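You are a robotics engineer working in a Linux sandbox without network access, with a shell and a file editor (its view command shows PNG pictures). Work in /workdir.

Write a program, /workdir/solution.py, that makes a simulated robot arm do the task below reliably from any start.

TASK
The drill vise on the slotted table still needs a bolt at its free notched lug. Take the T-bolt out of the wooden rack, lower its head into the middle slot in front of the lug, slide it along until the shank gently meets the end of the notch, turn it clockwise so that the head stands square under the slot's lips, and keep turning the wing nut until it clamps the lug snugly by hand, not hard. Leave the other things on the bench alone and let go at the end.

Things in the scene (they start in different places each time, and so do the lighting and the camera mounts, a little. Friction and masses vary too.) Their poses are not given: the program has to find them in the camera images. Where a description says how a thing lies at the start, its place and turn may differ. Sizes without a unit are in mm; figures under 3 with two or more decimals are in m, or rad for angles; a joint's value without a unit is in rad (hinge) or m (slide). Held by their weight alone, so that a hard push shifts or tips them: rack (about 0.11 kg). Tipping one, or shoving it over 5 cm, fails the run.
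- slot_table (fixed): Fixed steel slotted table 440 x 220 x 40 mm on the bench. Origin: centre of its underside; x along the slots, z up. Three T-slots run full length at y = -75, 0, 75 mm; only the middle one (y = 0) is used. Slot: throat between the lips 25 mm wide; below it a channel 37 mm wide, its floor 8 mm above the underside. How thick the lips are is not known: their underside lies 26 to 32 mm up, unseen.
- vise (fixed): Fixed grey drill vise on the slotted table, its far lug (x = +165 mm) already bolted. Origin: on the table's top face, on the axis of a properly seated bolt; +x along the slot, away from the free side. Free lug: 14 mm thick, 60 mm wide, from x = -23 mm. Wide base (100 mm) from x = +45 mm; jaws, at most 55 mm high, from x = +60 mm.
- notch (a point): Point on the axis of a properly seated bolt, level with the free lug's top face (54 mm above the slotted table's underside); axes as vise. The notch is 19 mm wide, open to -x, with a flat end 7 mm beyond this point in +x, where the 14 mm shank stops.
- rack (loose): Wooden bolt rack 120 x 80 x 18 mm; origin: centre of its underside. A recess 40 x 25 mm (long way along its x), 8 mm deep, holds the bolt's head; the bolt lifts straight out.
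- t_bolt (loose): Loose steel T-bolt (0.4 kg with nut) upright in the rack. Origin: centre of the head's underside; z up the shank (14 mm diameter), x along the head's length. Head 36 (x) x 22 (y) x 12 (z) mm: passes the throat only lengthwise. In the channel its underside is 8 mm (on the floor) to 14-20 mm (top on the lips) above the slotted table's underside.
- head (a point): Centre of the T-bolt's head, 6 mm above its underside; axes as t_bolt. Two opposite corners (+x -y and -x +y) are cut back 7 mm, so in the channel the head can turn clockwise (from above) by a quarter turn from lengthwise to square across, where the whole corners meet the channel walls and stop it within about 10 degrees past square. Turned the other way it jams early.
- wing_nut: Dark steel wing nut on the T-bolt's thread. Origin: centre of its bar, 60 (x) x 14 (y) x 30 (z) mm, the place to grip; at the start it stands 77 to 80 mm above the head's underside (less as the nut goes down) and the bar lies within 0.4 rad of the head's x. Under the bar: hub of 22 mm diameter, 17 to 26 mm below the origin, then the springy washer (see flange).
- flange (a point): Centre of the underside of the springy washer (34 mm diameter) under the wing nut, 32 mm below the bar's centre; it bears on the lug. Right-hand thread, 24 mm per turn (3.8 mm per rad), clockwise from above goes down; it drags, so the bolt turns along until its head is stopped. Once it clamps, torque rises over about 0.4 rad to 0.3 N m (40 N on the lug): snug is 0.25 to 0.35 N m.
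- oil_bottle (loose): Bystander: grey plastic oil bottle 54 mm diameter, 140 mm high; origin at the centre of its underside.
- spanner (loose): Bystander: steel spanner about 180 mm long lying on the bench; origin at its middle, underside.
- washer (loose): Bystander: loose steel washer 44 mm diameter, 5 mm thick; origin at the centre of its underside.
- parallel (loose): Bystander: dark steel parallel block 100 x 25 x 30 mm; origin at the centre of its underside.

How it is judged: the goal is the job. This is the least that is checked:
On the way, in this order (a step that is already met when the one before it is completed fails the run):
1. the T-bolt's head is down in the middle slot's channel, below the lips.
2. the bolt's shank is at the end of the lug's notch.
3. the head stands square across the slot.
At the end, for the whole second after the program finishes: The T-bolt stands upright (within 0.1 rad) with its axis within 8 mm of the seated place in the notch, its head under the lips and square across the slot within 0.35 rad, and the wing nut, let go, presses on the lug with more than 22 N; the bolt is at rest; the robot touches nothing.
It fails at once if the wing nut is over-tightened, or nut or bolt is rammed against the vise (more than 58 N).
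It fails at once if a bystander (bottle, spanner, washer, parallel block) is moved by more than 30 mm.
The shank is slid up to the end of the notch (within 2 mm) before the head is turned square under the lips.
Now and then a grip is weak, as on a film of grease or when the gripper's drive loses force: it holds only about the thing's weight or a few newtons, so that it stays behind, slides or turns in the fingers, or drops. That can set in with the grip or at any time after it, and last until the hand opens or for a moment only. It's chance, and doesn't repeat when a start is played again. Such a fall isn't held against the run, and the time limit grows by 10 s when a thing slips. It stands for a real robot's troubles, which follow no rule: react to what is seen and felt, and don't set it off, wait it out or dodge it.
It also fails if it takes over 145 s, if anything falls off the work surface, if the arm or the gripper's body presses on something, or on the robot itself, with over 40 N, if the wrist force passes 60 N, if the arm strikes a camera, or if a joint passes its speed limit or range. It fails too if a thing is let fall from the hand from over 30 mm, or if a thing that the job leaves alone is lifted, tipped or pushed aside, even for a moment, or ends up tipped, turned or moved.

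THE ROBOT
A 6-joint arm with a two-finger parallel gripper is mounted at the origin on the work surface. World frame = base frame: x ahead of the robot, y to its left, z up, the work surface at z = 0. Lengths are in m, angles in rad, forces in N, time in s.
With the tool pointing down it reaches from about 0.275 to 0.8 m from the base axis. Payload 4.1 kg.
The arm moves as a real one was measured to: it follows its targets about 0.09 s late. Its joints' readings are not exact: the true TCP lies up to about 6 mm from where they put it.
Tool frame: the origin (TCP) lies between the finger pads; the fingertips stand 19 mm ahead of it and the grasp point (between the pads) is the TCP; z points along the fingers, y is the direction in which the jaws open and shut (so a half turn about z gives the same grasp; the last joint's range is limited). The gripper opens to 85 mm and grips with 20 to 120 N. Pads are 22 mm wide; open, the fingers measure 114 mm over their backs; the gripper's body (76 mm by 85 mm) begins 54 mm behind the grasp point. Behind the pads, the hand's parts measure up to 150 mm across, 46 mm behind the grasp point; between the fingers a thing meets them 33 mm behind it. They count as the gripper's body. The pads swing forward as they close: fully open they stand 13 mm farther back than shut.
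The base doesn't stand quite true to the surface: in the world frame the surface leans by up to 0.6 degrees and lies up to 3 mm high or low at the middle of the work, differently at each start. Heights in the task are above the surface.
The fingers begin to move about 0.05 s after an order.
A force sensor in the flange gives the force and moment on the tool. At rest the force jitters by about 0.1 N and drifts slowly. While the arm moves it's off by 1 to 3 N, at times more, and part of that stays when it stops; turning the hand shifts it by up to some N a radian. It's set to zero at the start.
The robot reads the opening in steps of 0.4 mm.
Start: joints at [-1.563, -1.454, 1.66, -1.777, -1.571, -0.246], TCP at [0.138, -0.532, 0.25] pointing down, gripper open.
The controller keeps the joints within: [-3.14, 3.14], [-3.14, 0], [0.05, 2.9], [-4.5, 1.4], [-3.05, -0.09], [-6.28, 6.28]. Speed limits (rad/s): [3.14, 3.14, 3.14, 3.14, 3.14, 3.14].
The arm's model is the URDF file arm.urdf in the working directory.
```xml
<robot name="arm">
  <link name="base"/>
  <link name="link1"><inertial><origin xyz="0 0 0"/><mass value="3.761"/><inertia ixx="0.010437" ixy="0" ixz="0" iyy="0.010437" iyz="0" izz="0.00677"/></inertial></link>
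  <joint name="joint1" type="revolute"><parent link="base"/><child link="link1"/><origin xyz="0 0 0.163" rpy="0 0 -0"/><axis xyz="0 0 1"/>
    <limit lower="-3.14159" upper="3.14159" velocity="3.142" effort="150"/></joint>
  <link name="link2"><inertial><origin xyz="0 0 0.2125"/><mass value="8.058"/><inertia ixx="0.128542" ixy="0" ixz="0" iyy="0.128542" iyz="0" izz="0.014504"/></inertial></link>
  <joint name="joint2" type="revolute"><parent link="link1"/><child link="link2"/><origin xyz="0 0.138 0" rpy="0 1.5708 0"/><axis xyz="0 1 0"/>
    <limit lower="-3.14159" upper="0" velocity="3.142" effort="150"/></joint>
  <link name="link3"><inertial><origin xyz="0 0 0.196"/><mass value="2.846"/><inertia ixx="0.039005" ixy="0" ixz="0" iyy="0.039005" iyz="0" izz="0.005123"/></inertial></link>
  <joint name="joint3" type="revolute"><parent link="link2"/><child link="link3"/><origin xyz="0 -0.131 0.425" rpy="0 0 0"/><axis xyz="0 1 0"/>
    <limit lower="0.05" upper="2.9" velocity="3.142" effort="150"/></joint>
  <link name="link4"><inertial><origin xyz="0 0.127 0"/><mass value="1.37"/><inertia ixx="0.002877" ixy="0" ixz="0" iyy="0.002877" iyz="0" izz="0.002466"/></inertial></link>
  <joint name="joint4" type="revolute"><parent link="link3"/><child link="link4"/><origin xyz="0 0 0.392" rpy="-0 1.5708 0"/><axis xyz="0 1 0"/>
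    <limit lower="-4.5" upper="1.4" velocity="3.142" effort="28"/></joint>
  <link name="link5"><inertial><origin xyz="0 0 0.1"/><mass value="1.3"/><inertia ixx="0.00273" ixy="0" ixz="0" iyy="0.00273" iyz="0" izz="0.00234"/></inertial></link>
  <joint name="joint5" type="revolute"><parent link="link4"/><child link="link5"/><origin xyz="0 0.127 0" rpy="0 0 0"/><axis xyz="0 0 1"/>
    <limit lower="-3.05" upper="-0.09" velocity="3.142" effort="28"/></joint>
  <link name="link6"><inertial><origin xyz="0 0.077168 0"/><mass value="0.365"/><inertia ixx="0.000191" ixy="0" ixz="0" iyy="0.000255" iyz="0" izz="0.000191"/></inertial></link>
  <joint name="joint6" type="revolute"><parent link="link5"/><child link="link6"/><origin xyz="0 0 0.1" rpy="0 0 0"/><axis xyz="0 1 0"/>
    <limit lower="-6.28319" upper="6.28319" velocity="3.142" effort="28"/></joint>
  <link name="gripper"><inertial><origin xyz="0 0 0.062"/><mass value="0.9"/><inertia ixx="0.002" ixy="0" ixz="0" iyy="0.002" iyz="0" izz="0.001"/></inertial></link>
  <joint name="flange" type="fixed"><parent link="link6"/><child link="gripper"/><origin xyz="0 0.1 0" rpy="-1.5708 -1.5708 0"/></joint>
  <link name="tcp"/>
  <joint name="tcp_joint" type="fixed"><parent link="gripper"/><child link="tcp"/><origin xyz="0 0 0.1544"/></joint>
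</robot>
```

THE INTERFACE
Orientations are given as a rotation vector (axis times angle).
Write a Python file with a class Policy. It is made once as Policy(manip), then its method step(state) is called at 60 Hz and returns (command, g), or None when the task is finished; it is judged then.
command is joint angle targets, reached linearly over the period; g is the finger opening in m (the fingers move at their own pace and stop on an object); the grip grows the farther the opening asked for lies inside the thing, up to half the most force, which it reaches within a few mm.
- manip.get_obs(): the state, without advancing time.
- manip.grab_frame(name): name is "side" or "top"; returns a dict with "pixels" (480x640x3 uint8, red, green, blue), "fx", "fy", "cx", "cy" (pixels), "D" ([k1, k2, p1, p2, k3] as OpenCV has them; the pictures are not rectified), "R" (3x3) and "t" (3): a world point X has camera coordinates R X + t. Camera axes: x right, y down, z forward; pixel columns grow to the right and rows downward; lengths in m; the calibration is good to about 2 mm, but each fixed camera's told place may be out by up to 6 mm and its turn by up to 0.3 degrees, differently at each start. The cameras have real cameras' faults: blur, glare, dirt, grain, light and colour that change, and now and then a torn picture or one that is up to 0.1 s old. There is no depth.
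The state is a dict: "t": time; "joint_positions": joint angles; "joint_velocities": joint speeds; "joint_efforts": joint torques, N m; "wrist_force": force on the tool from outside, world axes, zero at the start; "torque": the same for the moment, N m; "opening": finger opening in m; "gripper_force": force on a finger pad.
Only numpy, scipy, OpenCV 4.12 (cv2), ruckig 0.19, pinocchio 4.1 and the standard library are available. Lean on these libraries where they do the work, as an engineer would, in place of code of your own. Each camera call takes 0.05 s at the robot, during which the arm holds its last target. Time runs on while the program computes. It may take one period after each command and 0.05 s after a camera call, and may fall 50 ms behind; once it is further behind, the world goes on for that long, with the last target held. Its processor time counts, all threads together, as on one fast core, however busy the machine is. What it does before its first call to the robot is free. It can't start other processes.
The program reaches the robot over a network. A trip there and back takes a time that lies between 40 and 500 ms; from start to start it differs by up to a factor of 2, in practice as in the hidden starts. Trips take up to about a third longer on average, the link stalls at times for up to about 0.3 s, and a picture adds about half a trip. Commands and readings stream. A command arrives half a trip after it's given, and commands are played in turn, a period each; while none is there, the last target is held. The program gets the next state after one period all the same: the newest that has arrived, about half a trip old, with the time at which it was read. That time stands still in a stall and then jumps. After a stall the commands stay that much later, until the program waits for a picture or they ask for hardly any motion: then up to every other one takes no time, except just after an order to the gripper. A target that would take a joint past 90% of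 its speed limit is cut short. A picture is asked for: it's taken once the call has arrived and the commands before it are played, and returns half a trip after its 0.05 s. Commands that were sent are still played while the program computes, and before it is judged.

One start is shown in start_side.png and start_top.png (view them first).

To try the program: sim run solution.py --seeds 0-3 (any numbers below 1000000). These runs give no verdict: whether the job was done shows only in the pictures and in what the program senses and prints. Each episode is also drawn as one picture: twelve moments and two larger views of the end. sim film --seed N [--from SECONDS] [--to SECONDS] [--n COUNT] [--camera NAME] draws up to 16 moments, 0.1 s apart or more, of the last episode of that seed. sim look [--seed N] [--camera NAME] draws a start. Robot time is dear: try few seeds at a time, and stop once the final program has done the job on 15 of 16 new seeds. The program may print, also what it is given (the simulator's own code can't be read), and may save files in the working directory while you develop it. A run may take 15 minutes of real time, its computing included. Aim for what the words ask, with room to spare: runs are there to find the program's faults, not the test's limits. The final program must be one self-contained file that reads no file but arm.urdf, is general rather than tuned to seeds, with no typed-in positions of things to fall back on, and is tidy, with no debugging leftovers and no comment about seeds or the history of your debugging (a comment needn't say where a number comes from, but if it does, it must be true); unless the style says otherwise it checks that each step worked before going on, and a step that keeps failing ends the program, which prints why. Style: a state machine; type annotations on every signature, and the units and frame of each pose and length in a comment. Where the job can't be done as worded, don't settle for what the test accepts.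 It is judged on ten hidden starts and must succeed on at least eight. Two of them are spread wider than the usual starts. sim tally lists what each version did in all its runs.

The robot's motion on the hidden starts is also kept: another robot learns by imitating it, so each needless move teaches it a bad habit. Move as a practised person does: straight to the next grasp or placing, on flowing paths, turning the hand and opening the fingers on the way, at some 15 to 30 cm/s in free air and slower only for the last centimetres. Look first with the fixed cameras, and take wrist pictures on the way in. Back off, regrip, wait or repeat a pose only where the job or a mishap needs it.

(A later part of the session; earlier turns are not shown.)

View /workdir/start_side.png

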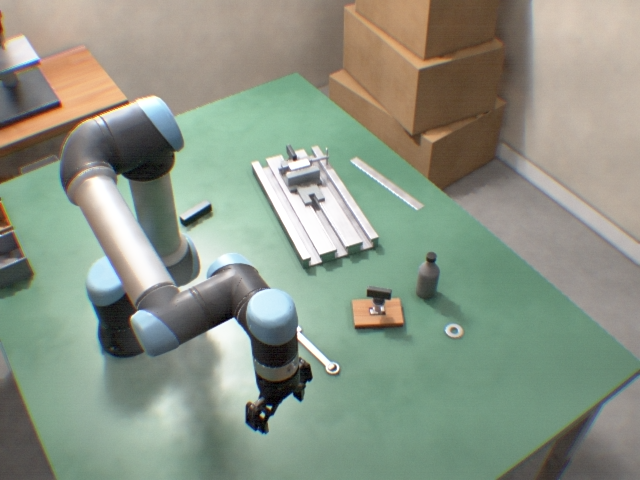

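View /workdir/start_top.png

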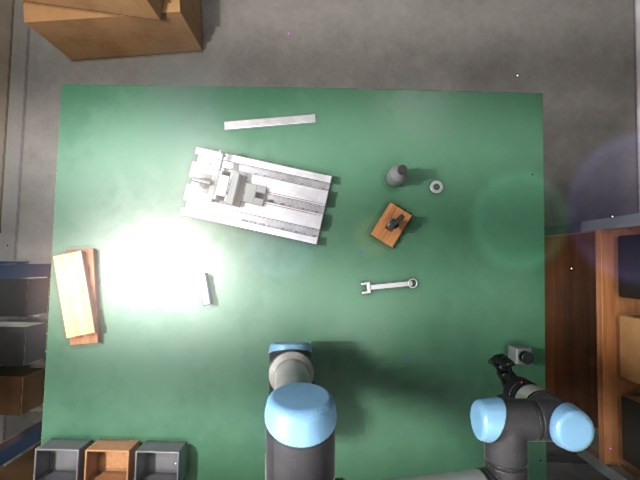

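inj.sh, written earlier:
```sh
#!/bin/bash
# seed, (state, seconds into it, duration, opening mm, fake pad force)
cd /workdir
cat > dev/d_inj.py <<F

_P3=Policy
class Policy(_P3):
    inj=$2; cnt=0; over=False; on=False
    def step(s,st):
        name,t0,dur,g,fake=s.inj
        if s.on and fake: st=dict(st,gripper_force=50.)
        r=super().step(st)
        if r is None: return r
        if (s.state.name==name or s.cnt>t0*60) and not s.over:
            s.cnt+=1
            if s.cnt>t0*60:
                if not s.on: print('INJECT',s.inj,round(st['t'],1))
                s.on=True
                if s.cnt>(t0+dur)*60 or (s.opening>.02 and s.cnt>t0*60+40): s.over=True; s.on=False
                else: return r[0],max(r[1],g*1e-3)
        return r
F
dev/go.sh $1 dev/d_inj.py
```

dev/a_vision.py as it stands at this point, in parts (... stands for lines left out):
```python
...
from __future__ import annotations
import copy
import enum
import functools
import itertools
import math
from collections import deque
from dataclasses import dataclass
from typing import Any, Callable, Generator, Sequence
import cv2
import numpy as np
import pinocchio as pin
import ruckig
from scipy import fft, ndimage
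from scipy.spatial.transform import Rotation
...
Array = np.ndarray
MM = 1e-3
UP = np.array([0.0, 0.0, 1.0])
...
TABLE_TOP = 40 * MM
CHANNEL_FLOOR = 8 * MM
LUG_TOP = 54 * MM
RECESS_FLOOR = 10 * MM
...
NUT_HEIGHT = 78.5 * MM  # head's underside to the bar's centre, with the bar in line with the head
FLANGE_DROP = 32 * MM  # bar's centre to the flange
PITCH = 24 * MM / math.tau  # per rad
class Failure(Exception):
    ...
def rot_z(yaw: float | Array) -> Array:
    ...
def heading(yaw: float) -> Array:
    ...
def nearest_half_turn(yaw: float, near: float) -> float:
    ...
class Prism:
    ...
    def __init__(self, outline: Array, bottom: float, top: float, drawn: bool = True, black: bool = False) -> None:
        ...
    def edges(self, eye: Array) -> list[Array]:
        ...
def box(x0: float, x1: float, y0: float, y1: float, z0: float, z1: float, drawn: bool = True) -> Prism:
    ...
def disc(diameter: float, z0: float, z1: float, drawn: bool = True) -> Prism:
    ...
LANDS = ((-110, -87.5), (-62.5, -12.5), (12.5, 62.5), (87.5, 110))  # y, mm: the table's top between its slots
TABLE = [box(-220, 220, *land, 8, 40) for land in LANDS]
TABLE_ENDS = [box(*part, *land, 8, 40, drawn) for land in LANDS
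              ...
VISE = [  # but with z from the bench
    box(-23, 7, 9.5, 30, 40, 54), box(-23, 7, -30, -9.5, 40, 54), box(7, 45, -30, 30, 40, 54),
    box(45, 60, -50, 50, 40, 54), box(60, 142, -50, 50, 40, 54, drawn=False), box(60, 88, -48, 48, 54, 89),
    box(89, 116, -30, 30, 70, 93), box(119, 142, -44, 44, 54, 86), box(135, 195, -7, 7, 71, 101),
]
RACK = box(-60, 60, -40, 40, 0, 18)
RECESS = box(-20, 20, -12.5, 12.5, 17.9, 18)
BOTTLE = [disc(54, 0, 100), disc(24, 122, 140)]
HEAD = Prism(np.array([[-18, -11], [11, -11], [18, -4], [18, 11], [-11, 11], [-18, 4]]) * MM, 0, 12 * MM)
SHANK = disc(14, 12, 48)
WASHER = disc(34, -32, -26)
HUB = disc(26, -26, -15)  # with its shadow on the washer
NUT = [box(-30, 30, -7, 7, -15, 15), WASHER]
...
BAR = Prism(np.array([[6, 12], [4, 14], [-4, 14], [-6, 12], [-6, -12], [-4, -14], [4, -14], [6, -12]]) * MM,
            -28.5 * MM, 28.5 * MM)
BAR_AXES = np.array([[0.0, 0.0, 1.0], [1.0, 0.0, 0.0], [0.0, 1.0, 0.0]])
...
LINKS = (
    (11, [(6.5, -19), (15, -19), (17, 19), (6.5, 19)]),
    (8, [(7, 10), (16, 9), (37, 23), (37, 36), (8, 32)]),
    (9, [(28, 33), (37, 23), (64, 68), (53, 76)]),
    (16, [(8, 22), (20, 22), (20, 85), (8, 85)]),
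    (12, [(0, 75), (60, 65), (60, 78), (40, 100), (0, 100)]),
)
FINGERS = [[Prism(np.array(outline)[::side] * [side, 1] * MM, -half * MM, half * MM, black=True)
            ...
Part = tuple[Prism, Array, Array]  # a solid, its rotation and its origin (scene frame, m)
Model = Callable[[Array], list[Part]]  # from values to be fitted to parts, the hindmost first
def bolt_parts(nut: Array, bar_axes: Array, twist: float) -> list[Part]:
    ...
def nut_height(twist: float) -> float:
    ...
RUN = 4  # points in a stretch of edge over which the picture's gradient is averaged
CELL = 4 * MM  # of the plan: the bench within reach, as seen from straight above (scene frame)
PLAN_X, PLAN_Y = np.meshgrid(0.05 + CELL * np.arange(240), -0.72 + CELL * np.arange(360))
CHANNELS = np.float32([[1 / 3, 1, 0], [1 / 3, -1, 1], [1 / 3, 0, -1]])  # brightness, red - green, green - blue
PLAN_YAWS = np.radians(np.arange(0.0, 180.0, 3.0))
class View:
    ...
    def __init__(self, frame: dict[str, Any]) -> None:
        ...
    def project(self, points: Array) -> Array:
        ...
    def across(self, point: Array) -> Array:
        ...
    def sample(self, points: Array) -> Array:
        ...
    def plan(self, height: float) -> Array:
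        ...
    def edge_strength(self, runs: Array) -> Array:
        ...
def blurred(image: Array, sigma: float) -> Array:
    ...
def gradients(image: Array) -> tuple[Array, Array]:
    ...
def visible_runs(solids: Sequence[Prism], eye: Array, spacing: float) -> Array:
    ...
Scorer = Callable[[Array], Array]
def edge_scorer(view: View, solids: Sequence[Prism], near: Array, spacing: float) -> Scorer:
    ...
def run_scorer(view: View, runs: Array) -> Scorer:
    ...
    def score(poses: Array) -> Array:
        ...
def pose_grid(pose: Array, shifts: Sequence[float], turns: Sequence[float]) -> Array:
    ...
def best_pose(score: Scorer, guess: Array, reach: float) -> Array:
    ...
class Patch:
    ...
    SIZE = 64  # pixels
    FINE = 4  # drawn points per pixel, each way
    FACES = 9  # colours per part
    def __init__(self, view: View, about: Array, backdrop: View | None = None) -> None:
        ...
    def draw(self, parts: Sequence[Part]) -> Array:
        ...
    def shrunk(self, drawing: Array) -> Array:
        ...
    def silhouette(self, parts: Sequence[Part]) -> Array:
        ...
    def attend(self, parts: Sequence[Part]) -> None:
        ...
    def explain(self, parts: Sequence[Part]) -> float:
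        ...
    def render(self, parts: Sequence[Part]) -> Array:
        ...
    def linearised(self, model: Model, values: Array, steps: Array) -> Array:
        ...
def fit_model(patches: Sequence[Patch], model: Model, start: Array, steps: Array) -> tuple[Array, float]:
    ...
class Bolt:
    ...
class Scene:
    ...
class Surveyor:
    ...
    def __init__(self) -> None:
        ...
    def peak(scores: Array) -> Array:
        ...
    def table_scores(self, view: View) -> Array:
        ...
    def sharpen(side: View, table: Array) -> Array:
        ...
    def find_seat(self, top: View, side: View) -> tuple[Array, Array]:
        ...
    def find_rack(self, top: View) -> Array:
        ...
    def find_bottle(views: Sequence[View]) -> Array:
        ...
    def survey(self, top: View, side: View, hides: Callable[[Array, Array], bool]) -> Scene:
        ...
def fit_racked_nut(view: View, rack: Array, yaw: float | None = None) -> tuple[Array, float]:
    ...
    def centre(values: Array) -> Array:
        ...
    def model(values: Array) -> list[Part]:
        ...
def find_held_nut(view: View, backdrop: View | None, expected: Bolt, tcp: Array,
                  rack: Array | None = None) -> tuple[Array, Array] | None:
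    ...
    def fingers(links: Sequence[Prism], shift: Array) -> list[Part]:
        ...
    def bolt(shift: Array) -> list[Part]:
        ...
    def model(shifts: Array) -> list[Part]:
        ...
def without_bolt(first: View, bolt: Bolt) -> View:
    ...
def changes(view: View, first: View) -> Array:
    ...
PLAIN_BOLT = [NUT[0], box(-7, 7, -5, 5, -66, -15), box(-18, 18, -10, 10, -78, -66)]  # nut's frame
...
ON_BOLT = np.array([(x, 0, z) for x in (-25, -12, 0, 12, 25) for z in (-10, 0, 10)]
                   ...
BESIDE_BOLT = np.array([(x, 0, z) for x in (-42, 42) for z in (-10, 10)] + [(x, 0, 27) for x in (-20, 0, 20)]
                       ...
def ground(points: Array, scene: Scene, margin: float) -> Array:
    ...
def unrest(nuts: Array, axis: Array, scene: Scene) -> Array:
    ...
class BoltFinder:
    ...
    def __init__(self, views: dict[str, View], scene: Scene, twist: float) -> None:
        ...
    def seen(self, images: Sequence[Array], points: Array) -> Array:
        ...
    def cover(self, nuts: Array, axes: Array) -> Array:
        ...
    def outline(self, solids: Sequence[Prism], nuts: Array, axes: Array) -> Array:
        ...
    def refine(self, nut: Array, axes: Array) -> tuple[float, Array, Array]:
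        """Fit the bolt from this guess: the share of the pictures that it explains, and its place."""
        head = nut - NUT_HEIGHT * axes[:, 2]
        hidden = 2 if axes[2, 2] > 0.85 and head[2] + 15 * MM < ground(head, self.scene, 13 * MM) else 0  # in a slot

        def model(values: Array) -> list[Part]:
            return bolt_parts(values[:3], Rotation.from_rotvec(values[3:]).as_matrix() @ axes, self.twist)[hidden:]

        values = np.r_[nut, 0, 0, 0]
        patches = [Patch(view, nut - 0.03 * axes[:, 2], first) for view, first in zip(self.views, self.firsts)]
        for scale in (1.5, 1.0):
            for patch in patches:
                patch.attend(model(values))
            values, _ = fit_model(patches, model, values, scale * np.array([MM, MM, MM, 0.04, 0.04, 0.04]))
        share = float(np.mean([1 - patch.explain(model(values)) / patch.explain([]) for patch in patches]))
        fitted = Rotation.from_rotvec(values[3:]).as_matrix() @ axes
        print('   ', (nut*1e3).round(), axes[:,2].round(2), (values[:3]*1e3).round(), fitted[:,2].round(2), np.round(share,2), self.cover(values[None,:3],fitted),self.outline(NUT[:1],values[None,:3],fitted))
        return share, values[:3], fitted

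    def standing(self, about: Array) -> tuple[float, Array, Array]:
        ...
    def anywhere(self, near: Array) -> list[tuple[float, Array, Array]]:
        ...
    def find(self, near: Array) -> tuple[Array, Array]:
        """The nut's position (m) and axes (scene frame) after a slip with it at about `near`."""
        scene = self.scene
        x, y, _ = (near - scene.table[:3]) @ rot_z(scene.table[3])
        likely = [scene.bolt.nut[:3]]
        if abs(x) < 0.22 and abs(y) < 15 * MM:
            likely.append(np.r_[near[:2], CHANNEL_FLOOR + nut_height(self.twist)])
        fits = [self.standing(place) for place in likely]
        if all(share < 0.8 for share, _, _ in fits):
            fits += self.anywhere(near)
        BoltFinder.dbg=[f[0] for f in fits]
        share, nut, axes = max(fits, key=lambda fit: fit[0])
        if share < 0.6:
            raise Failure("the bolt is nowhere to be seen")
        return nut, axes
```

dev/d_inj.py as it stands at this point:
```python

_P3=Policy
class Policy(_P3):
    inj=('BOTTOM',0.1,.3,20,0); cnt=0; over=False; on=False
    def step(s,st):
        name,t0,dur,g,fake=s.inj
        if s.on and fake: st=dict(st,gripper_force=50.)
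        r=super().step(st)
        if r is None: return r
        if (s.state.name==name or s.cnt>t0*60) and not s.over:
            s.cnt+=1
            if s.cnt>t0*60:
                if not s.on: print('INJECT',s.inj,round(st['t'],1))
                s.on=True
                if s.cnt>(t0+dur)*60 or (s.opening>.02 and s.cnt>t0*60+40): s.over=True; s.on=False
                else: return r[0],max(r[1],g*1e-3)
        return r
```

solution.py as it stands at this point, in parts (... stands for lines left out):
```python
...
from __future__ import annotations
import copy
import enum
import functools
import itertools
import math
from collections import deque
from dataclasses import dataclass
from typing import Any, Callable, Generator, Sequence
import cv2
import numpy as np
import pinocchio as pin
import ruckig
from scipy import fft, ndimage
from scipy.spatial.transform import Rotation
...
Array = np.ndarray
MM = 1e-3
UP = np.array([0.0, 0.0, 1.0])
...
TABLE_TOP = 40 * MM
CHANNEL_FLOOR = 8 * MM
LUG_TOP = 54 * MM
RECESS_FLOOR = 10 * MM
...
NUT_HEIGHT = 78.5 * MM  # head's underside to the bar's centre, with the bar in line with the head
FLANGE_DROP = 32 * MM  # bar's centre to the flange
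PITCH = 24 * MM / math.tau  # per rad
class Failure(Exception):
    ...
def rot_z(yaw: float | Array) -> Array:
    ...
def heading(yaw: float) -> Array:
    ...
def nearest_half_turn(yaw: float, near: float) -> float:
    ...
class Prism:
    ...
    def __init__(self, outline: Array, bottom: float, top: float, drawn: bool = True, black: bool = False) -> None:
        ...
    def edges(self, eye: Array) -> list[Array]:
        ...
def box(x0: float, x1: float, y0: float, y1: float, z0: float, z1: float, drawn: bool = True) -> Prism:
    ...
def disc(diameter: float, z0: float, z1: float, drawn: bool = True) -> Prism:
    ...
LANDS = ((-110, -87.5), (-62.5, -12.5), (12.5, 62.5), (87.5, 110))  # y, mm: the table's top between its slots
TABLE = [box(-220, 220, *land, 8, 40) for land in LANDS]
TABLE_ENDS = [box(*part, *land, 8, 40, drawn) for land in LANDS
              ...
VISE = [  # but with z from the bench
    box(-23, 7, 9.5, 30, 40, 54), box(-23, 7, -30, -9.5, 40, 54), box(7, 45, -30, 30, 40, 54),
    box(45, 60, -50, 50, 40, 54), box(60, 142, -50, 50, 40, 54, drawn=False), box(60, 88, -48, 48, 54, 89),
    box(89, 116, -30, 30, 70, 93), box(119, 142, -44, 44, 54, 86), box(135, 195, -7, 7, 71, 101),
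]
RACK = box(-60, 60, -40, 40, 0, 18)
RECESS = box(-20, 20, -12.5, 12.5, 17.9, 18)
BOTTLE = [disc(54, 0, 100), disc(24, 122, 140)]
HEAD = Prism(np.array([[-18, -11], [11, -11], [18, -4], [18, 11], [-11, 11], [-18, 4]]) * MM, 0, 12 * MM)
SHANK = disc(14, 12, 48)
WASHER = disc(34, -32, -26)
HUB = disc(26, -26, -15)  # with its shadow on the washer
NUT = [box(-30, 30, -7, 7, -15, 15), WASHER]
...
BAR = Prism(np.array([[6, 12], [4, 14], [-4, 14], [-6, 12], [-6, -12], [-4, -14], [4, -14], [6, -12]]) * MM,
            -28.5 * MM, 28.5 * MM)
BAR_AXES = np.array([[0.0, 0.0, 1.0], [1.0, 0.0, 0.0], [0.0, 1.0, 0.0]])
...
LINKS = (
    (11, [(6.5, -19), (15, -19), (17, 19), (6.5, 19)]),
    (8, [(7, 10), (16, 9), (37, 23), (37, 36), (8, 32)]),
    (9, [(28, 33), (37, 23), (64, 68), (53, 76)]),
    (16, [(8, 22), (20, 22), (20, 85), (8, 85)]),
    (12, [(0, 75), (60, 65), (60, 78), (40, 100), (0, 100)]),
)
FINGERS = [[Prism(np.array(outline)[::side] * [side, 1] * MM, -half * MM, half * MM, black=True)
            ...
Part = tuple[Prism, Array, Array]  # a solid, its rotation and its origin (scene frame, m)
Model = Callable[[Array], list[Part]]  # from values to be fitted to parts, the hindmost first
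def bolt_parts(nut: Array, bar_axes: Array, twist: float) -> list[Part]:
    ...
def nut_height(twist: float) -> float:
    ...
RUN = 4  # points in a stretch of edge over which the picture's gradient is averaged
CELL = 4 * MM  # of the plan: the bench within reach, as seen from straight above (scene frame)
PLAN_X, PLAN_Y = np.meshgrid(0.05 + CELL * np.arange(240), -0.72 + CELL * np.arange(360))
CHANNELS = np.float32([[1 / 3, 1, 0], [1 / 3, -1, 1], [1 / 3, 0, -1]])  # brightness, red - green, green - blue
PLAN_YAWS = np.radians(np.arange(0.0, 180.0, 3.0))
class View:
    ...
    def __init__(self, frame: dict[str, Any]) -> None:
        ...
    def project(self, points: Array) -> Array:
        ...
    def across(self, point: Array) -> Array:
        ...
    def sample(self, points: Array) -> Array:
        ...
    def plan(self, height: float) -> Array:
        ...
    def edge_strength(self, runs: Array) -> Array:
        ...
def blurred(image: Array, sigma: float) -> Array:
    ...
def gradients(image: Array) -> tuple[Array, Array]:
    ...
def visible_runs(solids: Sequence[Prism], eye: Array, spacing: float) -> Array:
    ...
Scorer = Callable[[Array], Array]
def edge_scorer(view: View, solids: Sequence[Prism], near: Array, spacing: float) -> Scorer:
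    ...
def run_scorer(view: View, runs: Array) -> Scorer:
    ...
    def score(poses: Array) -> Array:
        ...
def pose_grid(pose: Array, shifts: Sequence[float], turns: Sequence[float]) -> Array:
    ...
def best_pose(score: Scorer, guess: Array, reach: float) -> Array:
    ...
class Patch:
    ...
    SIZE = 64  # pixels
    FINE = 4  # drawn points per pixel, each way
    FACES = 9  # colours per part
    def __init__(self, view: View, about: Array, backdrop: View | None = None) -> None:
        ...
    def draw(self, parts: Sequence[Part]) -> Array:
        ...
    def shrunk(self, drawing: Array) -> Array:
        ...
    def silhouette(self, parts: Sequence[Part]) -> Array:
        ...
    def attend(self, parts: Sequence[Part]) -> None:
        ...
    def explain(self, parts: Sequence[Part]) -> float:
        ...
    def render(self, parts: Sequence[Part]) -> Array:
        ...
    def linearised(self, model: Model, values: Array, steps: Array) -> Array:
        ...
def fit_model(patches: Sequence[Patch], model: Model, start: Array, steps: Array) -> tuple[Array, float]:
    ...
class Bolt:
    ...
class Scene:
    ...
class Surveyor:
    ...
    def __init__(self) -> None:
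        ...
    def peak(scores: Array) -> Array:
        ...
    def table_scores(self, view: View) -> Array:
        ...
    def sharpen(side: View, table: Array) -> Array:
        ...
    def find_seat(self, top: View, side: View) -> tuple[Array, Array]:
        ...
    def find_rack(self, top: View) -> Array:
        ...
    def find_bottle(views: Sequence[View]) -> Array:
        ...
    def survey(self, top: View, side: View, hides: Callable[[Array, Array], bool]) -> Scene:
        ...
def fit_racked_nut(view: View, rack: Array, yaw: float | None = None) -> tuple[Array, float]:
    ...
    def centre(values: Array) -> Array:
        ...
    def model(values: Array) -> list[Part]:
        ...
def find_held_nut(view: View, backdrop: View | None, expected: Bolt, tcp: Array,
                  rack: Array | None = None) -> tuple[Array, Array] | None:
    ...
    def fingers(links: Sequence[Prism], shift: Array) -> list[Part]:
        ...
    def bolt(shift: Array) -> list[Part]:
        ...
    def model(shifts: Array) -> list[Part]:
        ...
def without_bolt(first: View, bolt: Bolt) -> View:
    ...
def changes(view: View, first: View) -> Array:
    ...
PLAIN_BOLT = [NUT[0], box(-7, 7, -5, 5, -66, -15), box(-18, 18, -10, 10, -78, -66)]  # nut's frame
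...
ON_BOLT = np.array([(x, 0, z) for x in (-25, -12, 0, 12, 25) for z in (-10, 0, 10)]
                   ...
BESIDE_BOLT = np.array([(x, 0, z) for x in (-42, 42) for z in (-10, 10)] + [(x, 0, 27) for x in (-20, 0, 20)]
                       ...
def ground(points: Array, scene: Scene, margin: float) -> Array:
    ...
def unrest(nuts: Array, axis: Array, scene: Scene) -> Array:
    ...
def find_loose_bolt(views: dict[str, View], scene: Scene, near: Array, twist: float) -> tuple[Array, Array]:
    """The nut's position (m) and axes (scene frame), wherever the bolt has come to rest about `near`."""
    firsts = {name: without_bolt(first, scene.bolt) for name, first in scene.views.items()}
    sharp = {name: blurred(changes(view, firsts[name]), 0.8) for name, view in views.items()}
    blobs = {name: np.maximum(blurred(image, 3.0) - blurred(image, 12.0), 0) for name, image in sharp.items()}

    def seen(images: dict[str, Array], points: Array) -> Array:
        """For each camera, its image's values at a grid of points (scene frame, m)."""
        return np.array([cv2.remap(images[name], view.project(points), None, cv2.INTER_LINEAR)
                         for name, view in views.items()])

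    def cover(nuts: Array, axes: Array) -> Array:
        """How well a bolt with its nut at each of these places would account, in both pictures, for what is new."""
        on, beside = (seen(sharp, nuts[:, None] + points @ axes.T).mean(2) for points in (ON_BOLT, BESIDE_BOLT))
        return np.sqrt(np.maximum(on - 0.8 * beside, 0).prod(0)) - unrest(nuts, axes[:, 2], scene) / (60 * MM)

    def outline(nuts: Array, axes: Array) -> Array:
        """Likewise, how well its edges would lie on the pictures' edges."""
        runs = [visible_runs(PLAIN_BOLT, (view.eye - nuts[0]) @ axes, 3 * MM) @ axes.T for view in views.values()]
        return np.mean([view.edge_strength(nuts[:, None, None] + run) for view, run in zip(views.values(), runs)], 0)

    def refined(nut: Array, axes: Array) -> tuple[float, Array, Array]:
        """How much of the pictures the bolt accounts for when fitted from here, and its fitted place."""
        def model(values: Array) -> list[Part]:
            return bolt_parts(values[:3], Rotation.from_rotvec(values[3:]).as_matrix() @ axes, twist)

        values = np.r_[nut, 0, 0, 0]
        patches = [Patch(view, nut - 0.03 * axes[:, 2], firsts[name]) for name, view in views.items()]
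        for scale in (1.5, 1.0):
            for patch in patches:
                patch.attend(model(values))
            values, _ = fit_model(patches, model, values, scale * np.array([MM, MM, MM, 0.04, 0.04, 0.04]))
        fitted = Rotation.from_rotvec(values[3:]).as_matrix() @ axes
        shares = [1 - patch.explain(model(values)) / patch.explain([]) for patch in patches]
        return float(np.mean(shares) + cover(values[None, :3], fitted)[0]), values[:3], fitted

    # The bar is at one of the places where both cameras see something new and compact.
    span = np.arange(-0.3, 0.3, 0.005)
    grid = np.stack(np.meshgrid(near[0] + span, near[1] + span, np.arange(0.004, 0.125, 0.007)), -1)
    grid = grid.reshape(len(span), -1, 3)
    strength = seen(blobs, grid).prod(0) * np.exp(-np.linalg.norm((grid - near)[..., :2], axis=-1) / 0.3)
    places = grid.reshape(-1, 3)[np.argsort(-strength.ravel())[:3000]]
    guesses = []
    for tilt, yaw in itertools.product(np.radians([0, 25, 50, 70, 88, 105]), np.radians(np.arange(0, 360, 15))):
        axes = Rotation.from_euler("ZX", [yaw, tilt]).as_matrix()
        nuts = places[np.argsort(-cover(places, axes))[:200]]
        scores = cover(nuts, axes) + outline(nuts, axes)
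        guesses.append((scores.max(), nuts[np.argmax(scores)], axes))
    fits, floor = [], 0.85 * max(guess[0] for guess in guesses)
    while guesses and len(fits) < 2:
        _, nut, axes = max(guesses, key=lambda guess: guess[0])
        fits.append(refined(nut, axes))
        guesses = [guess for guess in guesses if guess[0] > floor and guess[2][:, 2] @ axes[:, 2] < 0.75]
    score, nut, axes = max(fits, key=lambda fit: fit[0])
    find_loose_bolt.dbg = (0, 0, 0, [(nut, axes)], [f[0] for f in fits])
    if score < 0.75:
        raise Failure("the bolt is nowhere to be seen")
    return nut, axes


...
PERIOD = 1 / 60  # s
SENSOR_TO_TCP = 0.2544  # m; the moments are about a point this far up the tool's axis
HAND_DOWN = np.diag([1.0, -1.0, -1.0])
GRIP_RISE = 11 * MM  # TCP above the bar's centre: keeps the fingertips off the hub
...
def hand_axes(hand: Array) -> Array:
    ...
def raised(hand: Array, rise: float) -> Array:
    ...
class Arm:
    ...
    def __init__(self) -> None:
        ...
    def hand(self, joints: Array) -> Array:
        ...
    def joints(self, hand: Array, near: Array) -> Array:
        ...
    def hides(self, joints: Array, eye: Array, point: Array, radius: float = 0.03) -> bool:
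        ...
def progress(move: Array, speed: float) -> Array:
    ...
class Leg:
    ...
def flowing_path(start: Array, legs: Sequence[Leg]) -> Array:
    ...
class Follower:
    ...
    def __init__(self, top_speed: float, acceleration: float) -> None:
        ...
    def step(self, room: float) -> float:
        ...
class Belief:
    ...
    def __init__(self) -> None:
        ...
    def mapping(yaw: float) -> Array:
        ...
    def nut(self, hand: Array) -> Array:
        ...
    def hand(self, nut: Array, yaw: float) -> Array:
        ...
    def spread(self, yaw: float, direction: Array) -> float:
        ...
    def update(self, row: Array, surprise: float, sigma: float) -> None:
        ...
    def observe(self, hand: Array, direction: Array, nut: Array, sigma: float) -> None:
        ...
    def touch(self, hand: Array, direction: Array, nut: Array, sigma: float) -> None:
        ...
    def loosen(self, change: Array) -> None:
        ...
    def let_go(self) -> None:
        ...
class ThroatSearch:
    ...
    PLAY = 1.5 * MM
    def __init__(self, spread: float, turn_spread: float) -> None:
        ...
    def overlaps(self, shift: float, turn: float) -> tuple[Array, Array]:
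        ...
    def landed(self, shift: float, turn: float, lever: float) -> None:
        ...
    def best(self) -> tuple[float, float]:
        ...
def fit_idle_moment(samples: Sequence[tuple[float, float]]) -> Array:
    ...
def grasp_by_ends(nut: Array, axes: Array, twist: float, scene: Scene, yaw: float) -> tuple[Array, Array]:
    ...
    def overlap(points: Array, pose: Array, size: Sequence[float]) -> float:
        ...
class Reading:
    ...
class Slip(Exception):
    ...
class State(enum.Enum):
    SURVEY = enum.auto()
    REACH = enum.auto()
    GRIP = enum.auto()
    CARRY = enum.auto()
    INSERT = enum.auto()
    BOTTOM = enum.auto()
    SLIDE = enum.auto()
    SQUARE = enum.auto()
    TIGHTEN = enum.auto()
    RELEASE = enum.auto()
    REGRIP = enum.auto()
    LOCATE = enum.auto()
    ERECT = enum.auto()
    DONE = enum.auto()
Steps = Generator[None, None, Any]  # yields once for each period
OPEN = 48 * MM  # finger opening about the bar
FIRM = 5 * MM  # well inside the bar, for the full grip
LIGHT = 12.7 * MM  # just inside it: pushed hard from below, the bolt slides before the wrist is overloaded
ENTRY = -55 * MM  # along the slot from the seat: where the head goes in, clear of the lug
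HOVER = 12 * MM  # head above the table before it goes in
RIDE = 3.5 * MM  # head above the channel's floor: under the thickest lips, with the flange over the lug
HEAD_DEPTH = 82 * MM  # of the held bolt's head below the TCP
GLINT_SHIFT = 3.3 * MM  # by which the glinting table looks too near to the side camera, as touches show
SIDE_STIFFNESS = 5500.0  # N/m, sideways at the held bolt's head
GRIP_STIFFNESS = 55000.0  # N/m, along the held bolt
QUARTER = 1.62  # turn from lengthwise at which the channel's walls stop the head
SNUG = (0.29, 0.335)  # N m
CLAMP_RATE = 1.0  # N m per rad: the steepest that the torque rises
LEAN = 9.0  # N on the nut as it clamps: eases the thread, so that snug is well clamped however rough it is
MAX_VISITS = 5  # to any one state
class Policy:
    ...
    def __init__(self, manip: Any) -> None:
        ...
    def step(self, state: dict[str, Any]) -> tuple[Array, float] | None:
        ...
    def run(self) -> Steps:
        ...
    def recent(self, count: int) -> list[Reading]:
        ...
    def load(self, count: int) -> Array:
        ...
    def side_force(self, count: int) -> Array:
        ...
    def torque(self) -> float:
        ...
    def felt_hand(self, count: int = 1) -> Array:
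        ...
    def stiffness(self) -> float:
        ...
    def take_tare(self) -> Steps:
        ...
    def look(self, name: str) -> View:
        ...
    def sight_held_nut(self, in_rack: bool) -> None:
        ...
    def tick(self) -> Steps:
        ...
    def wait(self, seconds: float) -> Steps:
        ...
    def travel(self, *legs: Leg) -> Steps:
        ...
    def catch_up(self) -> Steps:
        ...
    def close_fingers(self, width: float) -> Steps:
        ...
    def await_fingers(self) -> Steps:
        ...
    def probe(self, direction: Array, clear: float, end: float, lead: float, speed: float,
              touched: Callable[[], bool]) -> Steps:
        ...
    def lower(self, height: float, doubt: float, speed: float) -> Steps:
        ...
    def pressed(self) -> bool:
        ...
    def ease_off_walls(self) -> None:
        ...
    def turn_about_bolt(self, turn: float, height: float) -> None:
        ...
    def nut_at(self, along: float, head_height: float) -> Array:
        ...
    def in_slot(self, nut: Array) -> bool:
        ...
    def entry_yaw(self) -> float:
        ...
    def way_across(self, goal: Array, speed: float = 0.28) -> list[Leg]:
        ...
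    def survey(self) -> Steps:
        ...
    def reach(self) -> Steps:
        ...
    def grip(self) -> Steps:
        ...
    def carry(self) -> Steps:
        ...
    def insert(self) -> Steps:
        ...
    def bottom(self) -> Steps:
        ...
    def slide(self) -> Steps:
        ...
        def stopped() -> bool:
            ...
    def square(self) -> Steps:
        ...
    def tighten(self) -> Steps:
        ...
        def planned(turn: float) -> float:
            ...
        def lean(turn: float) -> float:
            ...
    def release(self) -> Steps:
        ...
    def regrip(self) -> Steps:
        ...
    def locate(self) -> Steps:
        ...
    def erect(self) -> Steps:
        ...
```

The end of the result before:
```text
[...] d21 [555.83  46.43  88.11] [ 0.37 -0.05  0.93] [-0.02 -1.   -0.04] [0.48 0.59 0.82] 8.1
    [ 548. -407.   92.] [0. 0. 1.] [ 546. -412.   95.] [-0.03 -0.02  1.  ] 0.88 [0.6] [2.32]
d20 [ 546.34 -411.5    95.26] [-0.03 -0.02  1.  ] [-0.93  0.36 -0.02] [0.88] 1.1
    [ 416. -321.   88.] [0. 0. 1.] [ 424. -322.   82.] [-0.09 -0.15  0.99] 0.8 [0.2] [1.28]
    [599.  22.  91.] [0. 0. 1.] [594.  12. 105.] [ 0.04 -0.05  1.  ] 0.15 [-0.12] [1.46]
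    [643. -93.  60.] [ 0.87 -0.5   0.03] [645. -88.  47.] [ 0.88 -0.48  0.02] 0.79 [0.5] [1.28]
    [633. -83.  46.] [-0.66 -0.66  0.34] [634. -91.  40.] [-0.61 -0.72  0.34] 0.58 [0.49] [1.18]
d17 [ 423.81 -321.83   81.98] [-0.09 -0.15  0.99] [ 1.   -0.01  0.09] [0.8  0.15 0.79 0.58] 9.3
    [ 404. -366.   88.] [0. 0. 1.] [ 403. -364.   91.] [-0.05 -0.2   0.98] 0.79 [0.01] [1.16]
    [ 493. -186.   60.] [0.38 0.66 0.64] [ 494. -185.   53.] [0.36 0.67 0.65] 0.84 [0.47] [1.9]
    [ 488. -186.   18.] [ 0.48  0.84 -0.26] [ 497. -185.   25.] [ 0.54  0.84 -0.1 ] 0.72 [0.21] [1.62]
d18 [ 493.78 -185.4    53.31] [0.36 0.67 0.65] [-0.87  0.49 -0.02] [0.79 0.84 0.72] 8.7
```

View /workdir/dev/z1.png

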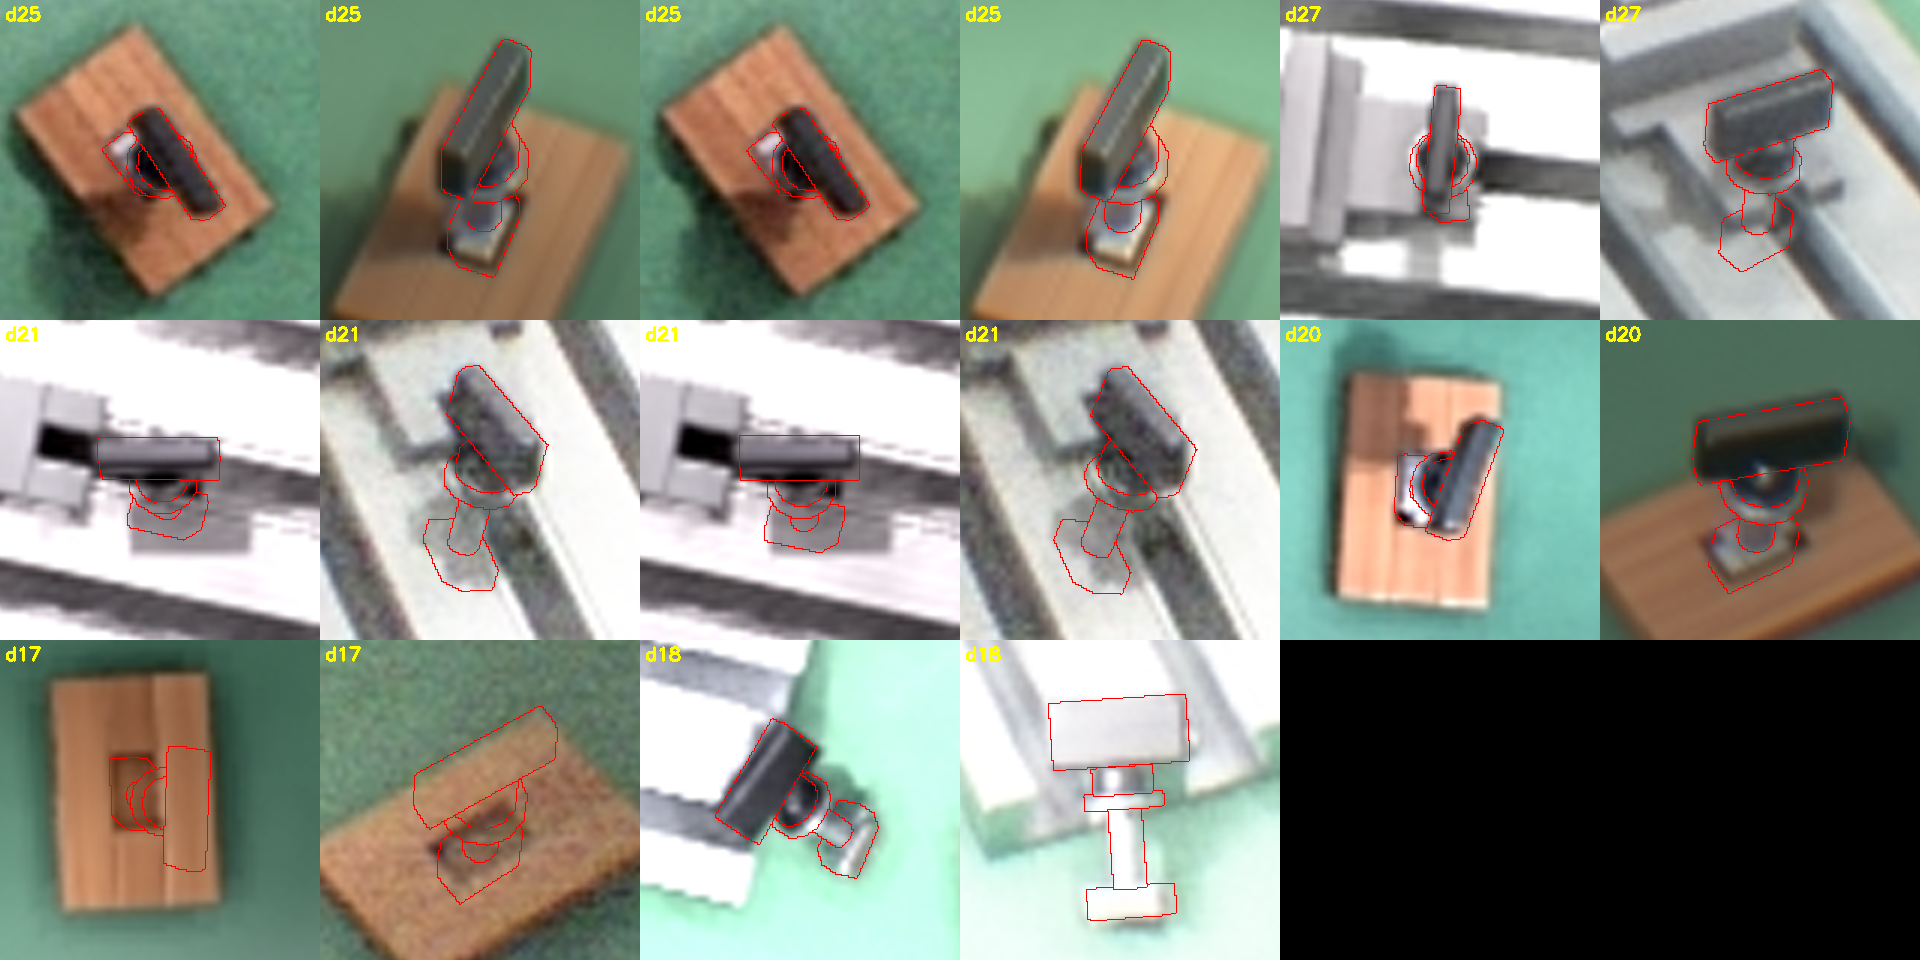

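```bash
cd /workdir && python - <<'E'
import re
s=open('dev/a_vision.py').read()
s=re.sub(r"        print\('   ', \(nut.*\n","",s)
s=s.replace('''        return share, values[:3], fitted
''','''        bar = (values[:3] + ON_BOLT[:15] @ fitted.T)[None]
        colour = min(np.median(np.linalg.norm(view.sample(bar)[..., 1:], axis=-1)) for view in self.views)
        return share - float(colour) / 150, values[:3], fitted
''')
s=s.replace("the share of the pictures that it explains, and its place.","a score, high if it is grey and explains the pictures, and its place.")
s=s.replace("all(share < 0.8 for share, _, _ in fits)","all(score < 0.75 for score, _, _ in fits)").replace('''        share, nut, axes = max(fits, key=lambda fit: fit[0])
        if share < 0.6:''','''        score, nut, axes = max(fits, key=lambda fit: fit[0])
        if score < 0.5:''')
open('dev/a_vision.py','w').write(s)
s=open('dev/inj.sh').read()
s=s.replace("        if s.on and fake: st=","        if s.on and fake and st['gripper_force']<.1 and s.cnt>t0*60+60: s.over=True; s.on=False\n        if s.on and fake and st['gripper_force']>=.1: st=")
open('dev/inj.sh','w').write(s)
E
python dev/loose.py d25 d27 d21 d16 d20 d17 d18 d19
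```

```text
d25 [ 409.15 -361.6    88.91] [-0.  0.  1.] [ 0.84  0.53 -0.  ] [ 0.85 -1.86] 2.6
d25 [ 409.2  -361.25   87.87] [0. 0. 1.] [ 0.84  0.54 -0.  ] [0.84] 1.4
d27 [666.23 -30.58  90.01] [0.03 0.01 1.  ] [-1.    0.08  0.03] [0.5  0.89] 2.3
d21 [555.49  46.37  89.68] [ 0.27 -0.02  0.96] [0.02 1.   0.02] [0.24 0.81] 2.5
d21 [555.83  46.43  88.11] [ 0.37 -0.05  0.93] [-0.02 -1.   -0.04] [0.24 0.57 0.79] 7.8
d16 [ 494.45 -248.8    79.63] [-0.02 -0.01  1.  ] [-0.8   0.61 -0.01] [0.14 0.84 0.63] 8.4
d20 [ 546.34 -411.5    95.26] [-0.03 -0.02  1.  ] [-0.93  0.36 -0.02] [0.83] 1.5
d17 [645.15 -87.79  47.22] [ 0.88 -0.48  0.02] [0.47 0.87 0.11] [0.47 0.11 0.77 0.56] 9.7
d18 [ 493.78 -185.4    53.31] [0.36 0.67 0.65] [-0.87  0.49 -0.02] [0.57 0.81 0.68] 8.8
d19 [ 441.73 -321.84    7.53] [-0.23 -0.93 -0.3 ] [ 0.97 -0.25  0.01] [0.42 0.83 0.61] 7.8
d19 [ 441.54 -321.98    7.97] [-0.23 -0.93 -0.29] [ 0.97 -0.25  0.01] [0.4  0.82 0.63] 7.9
```

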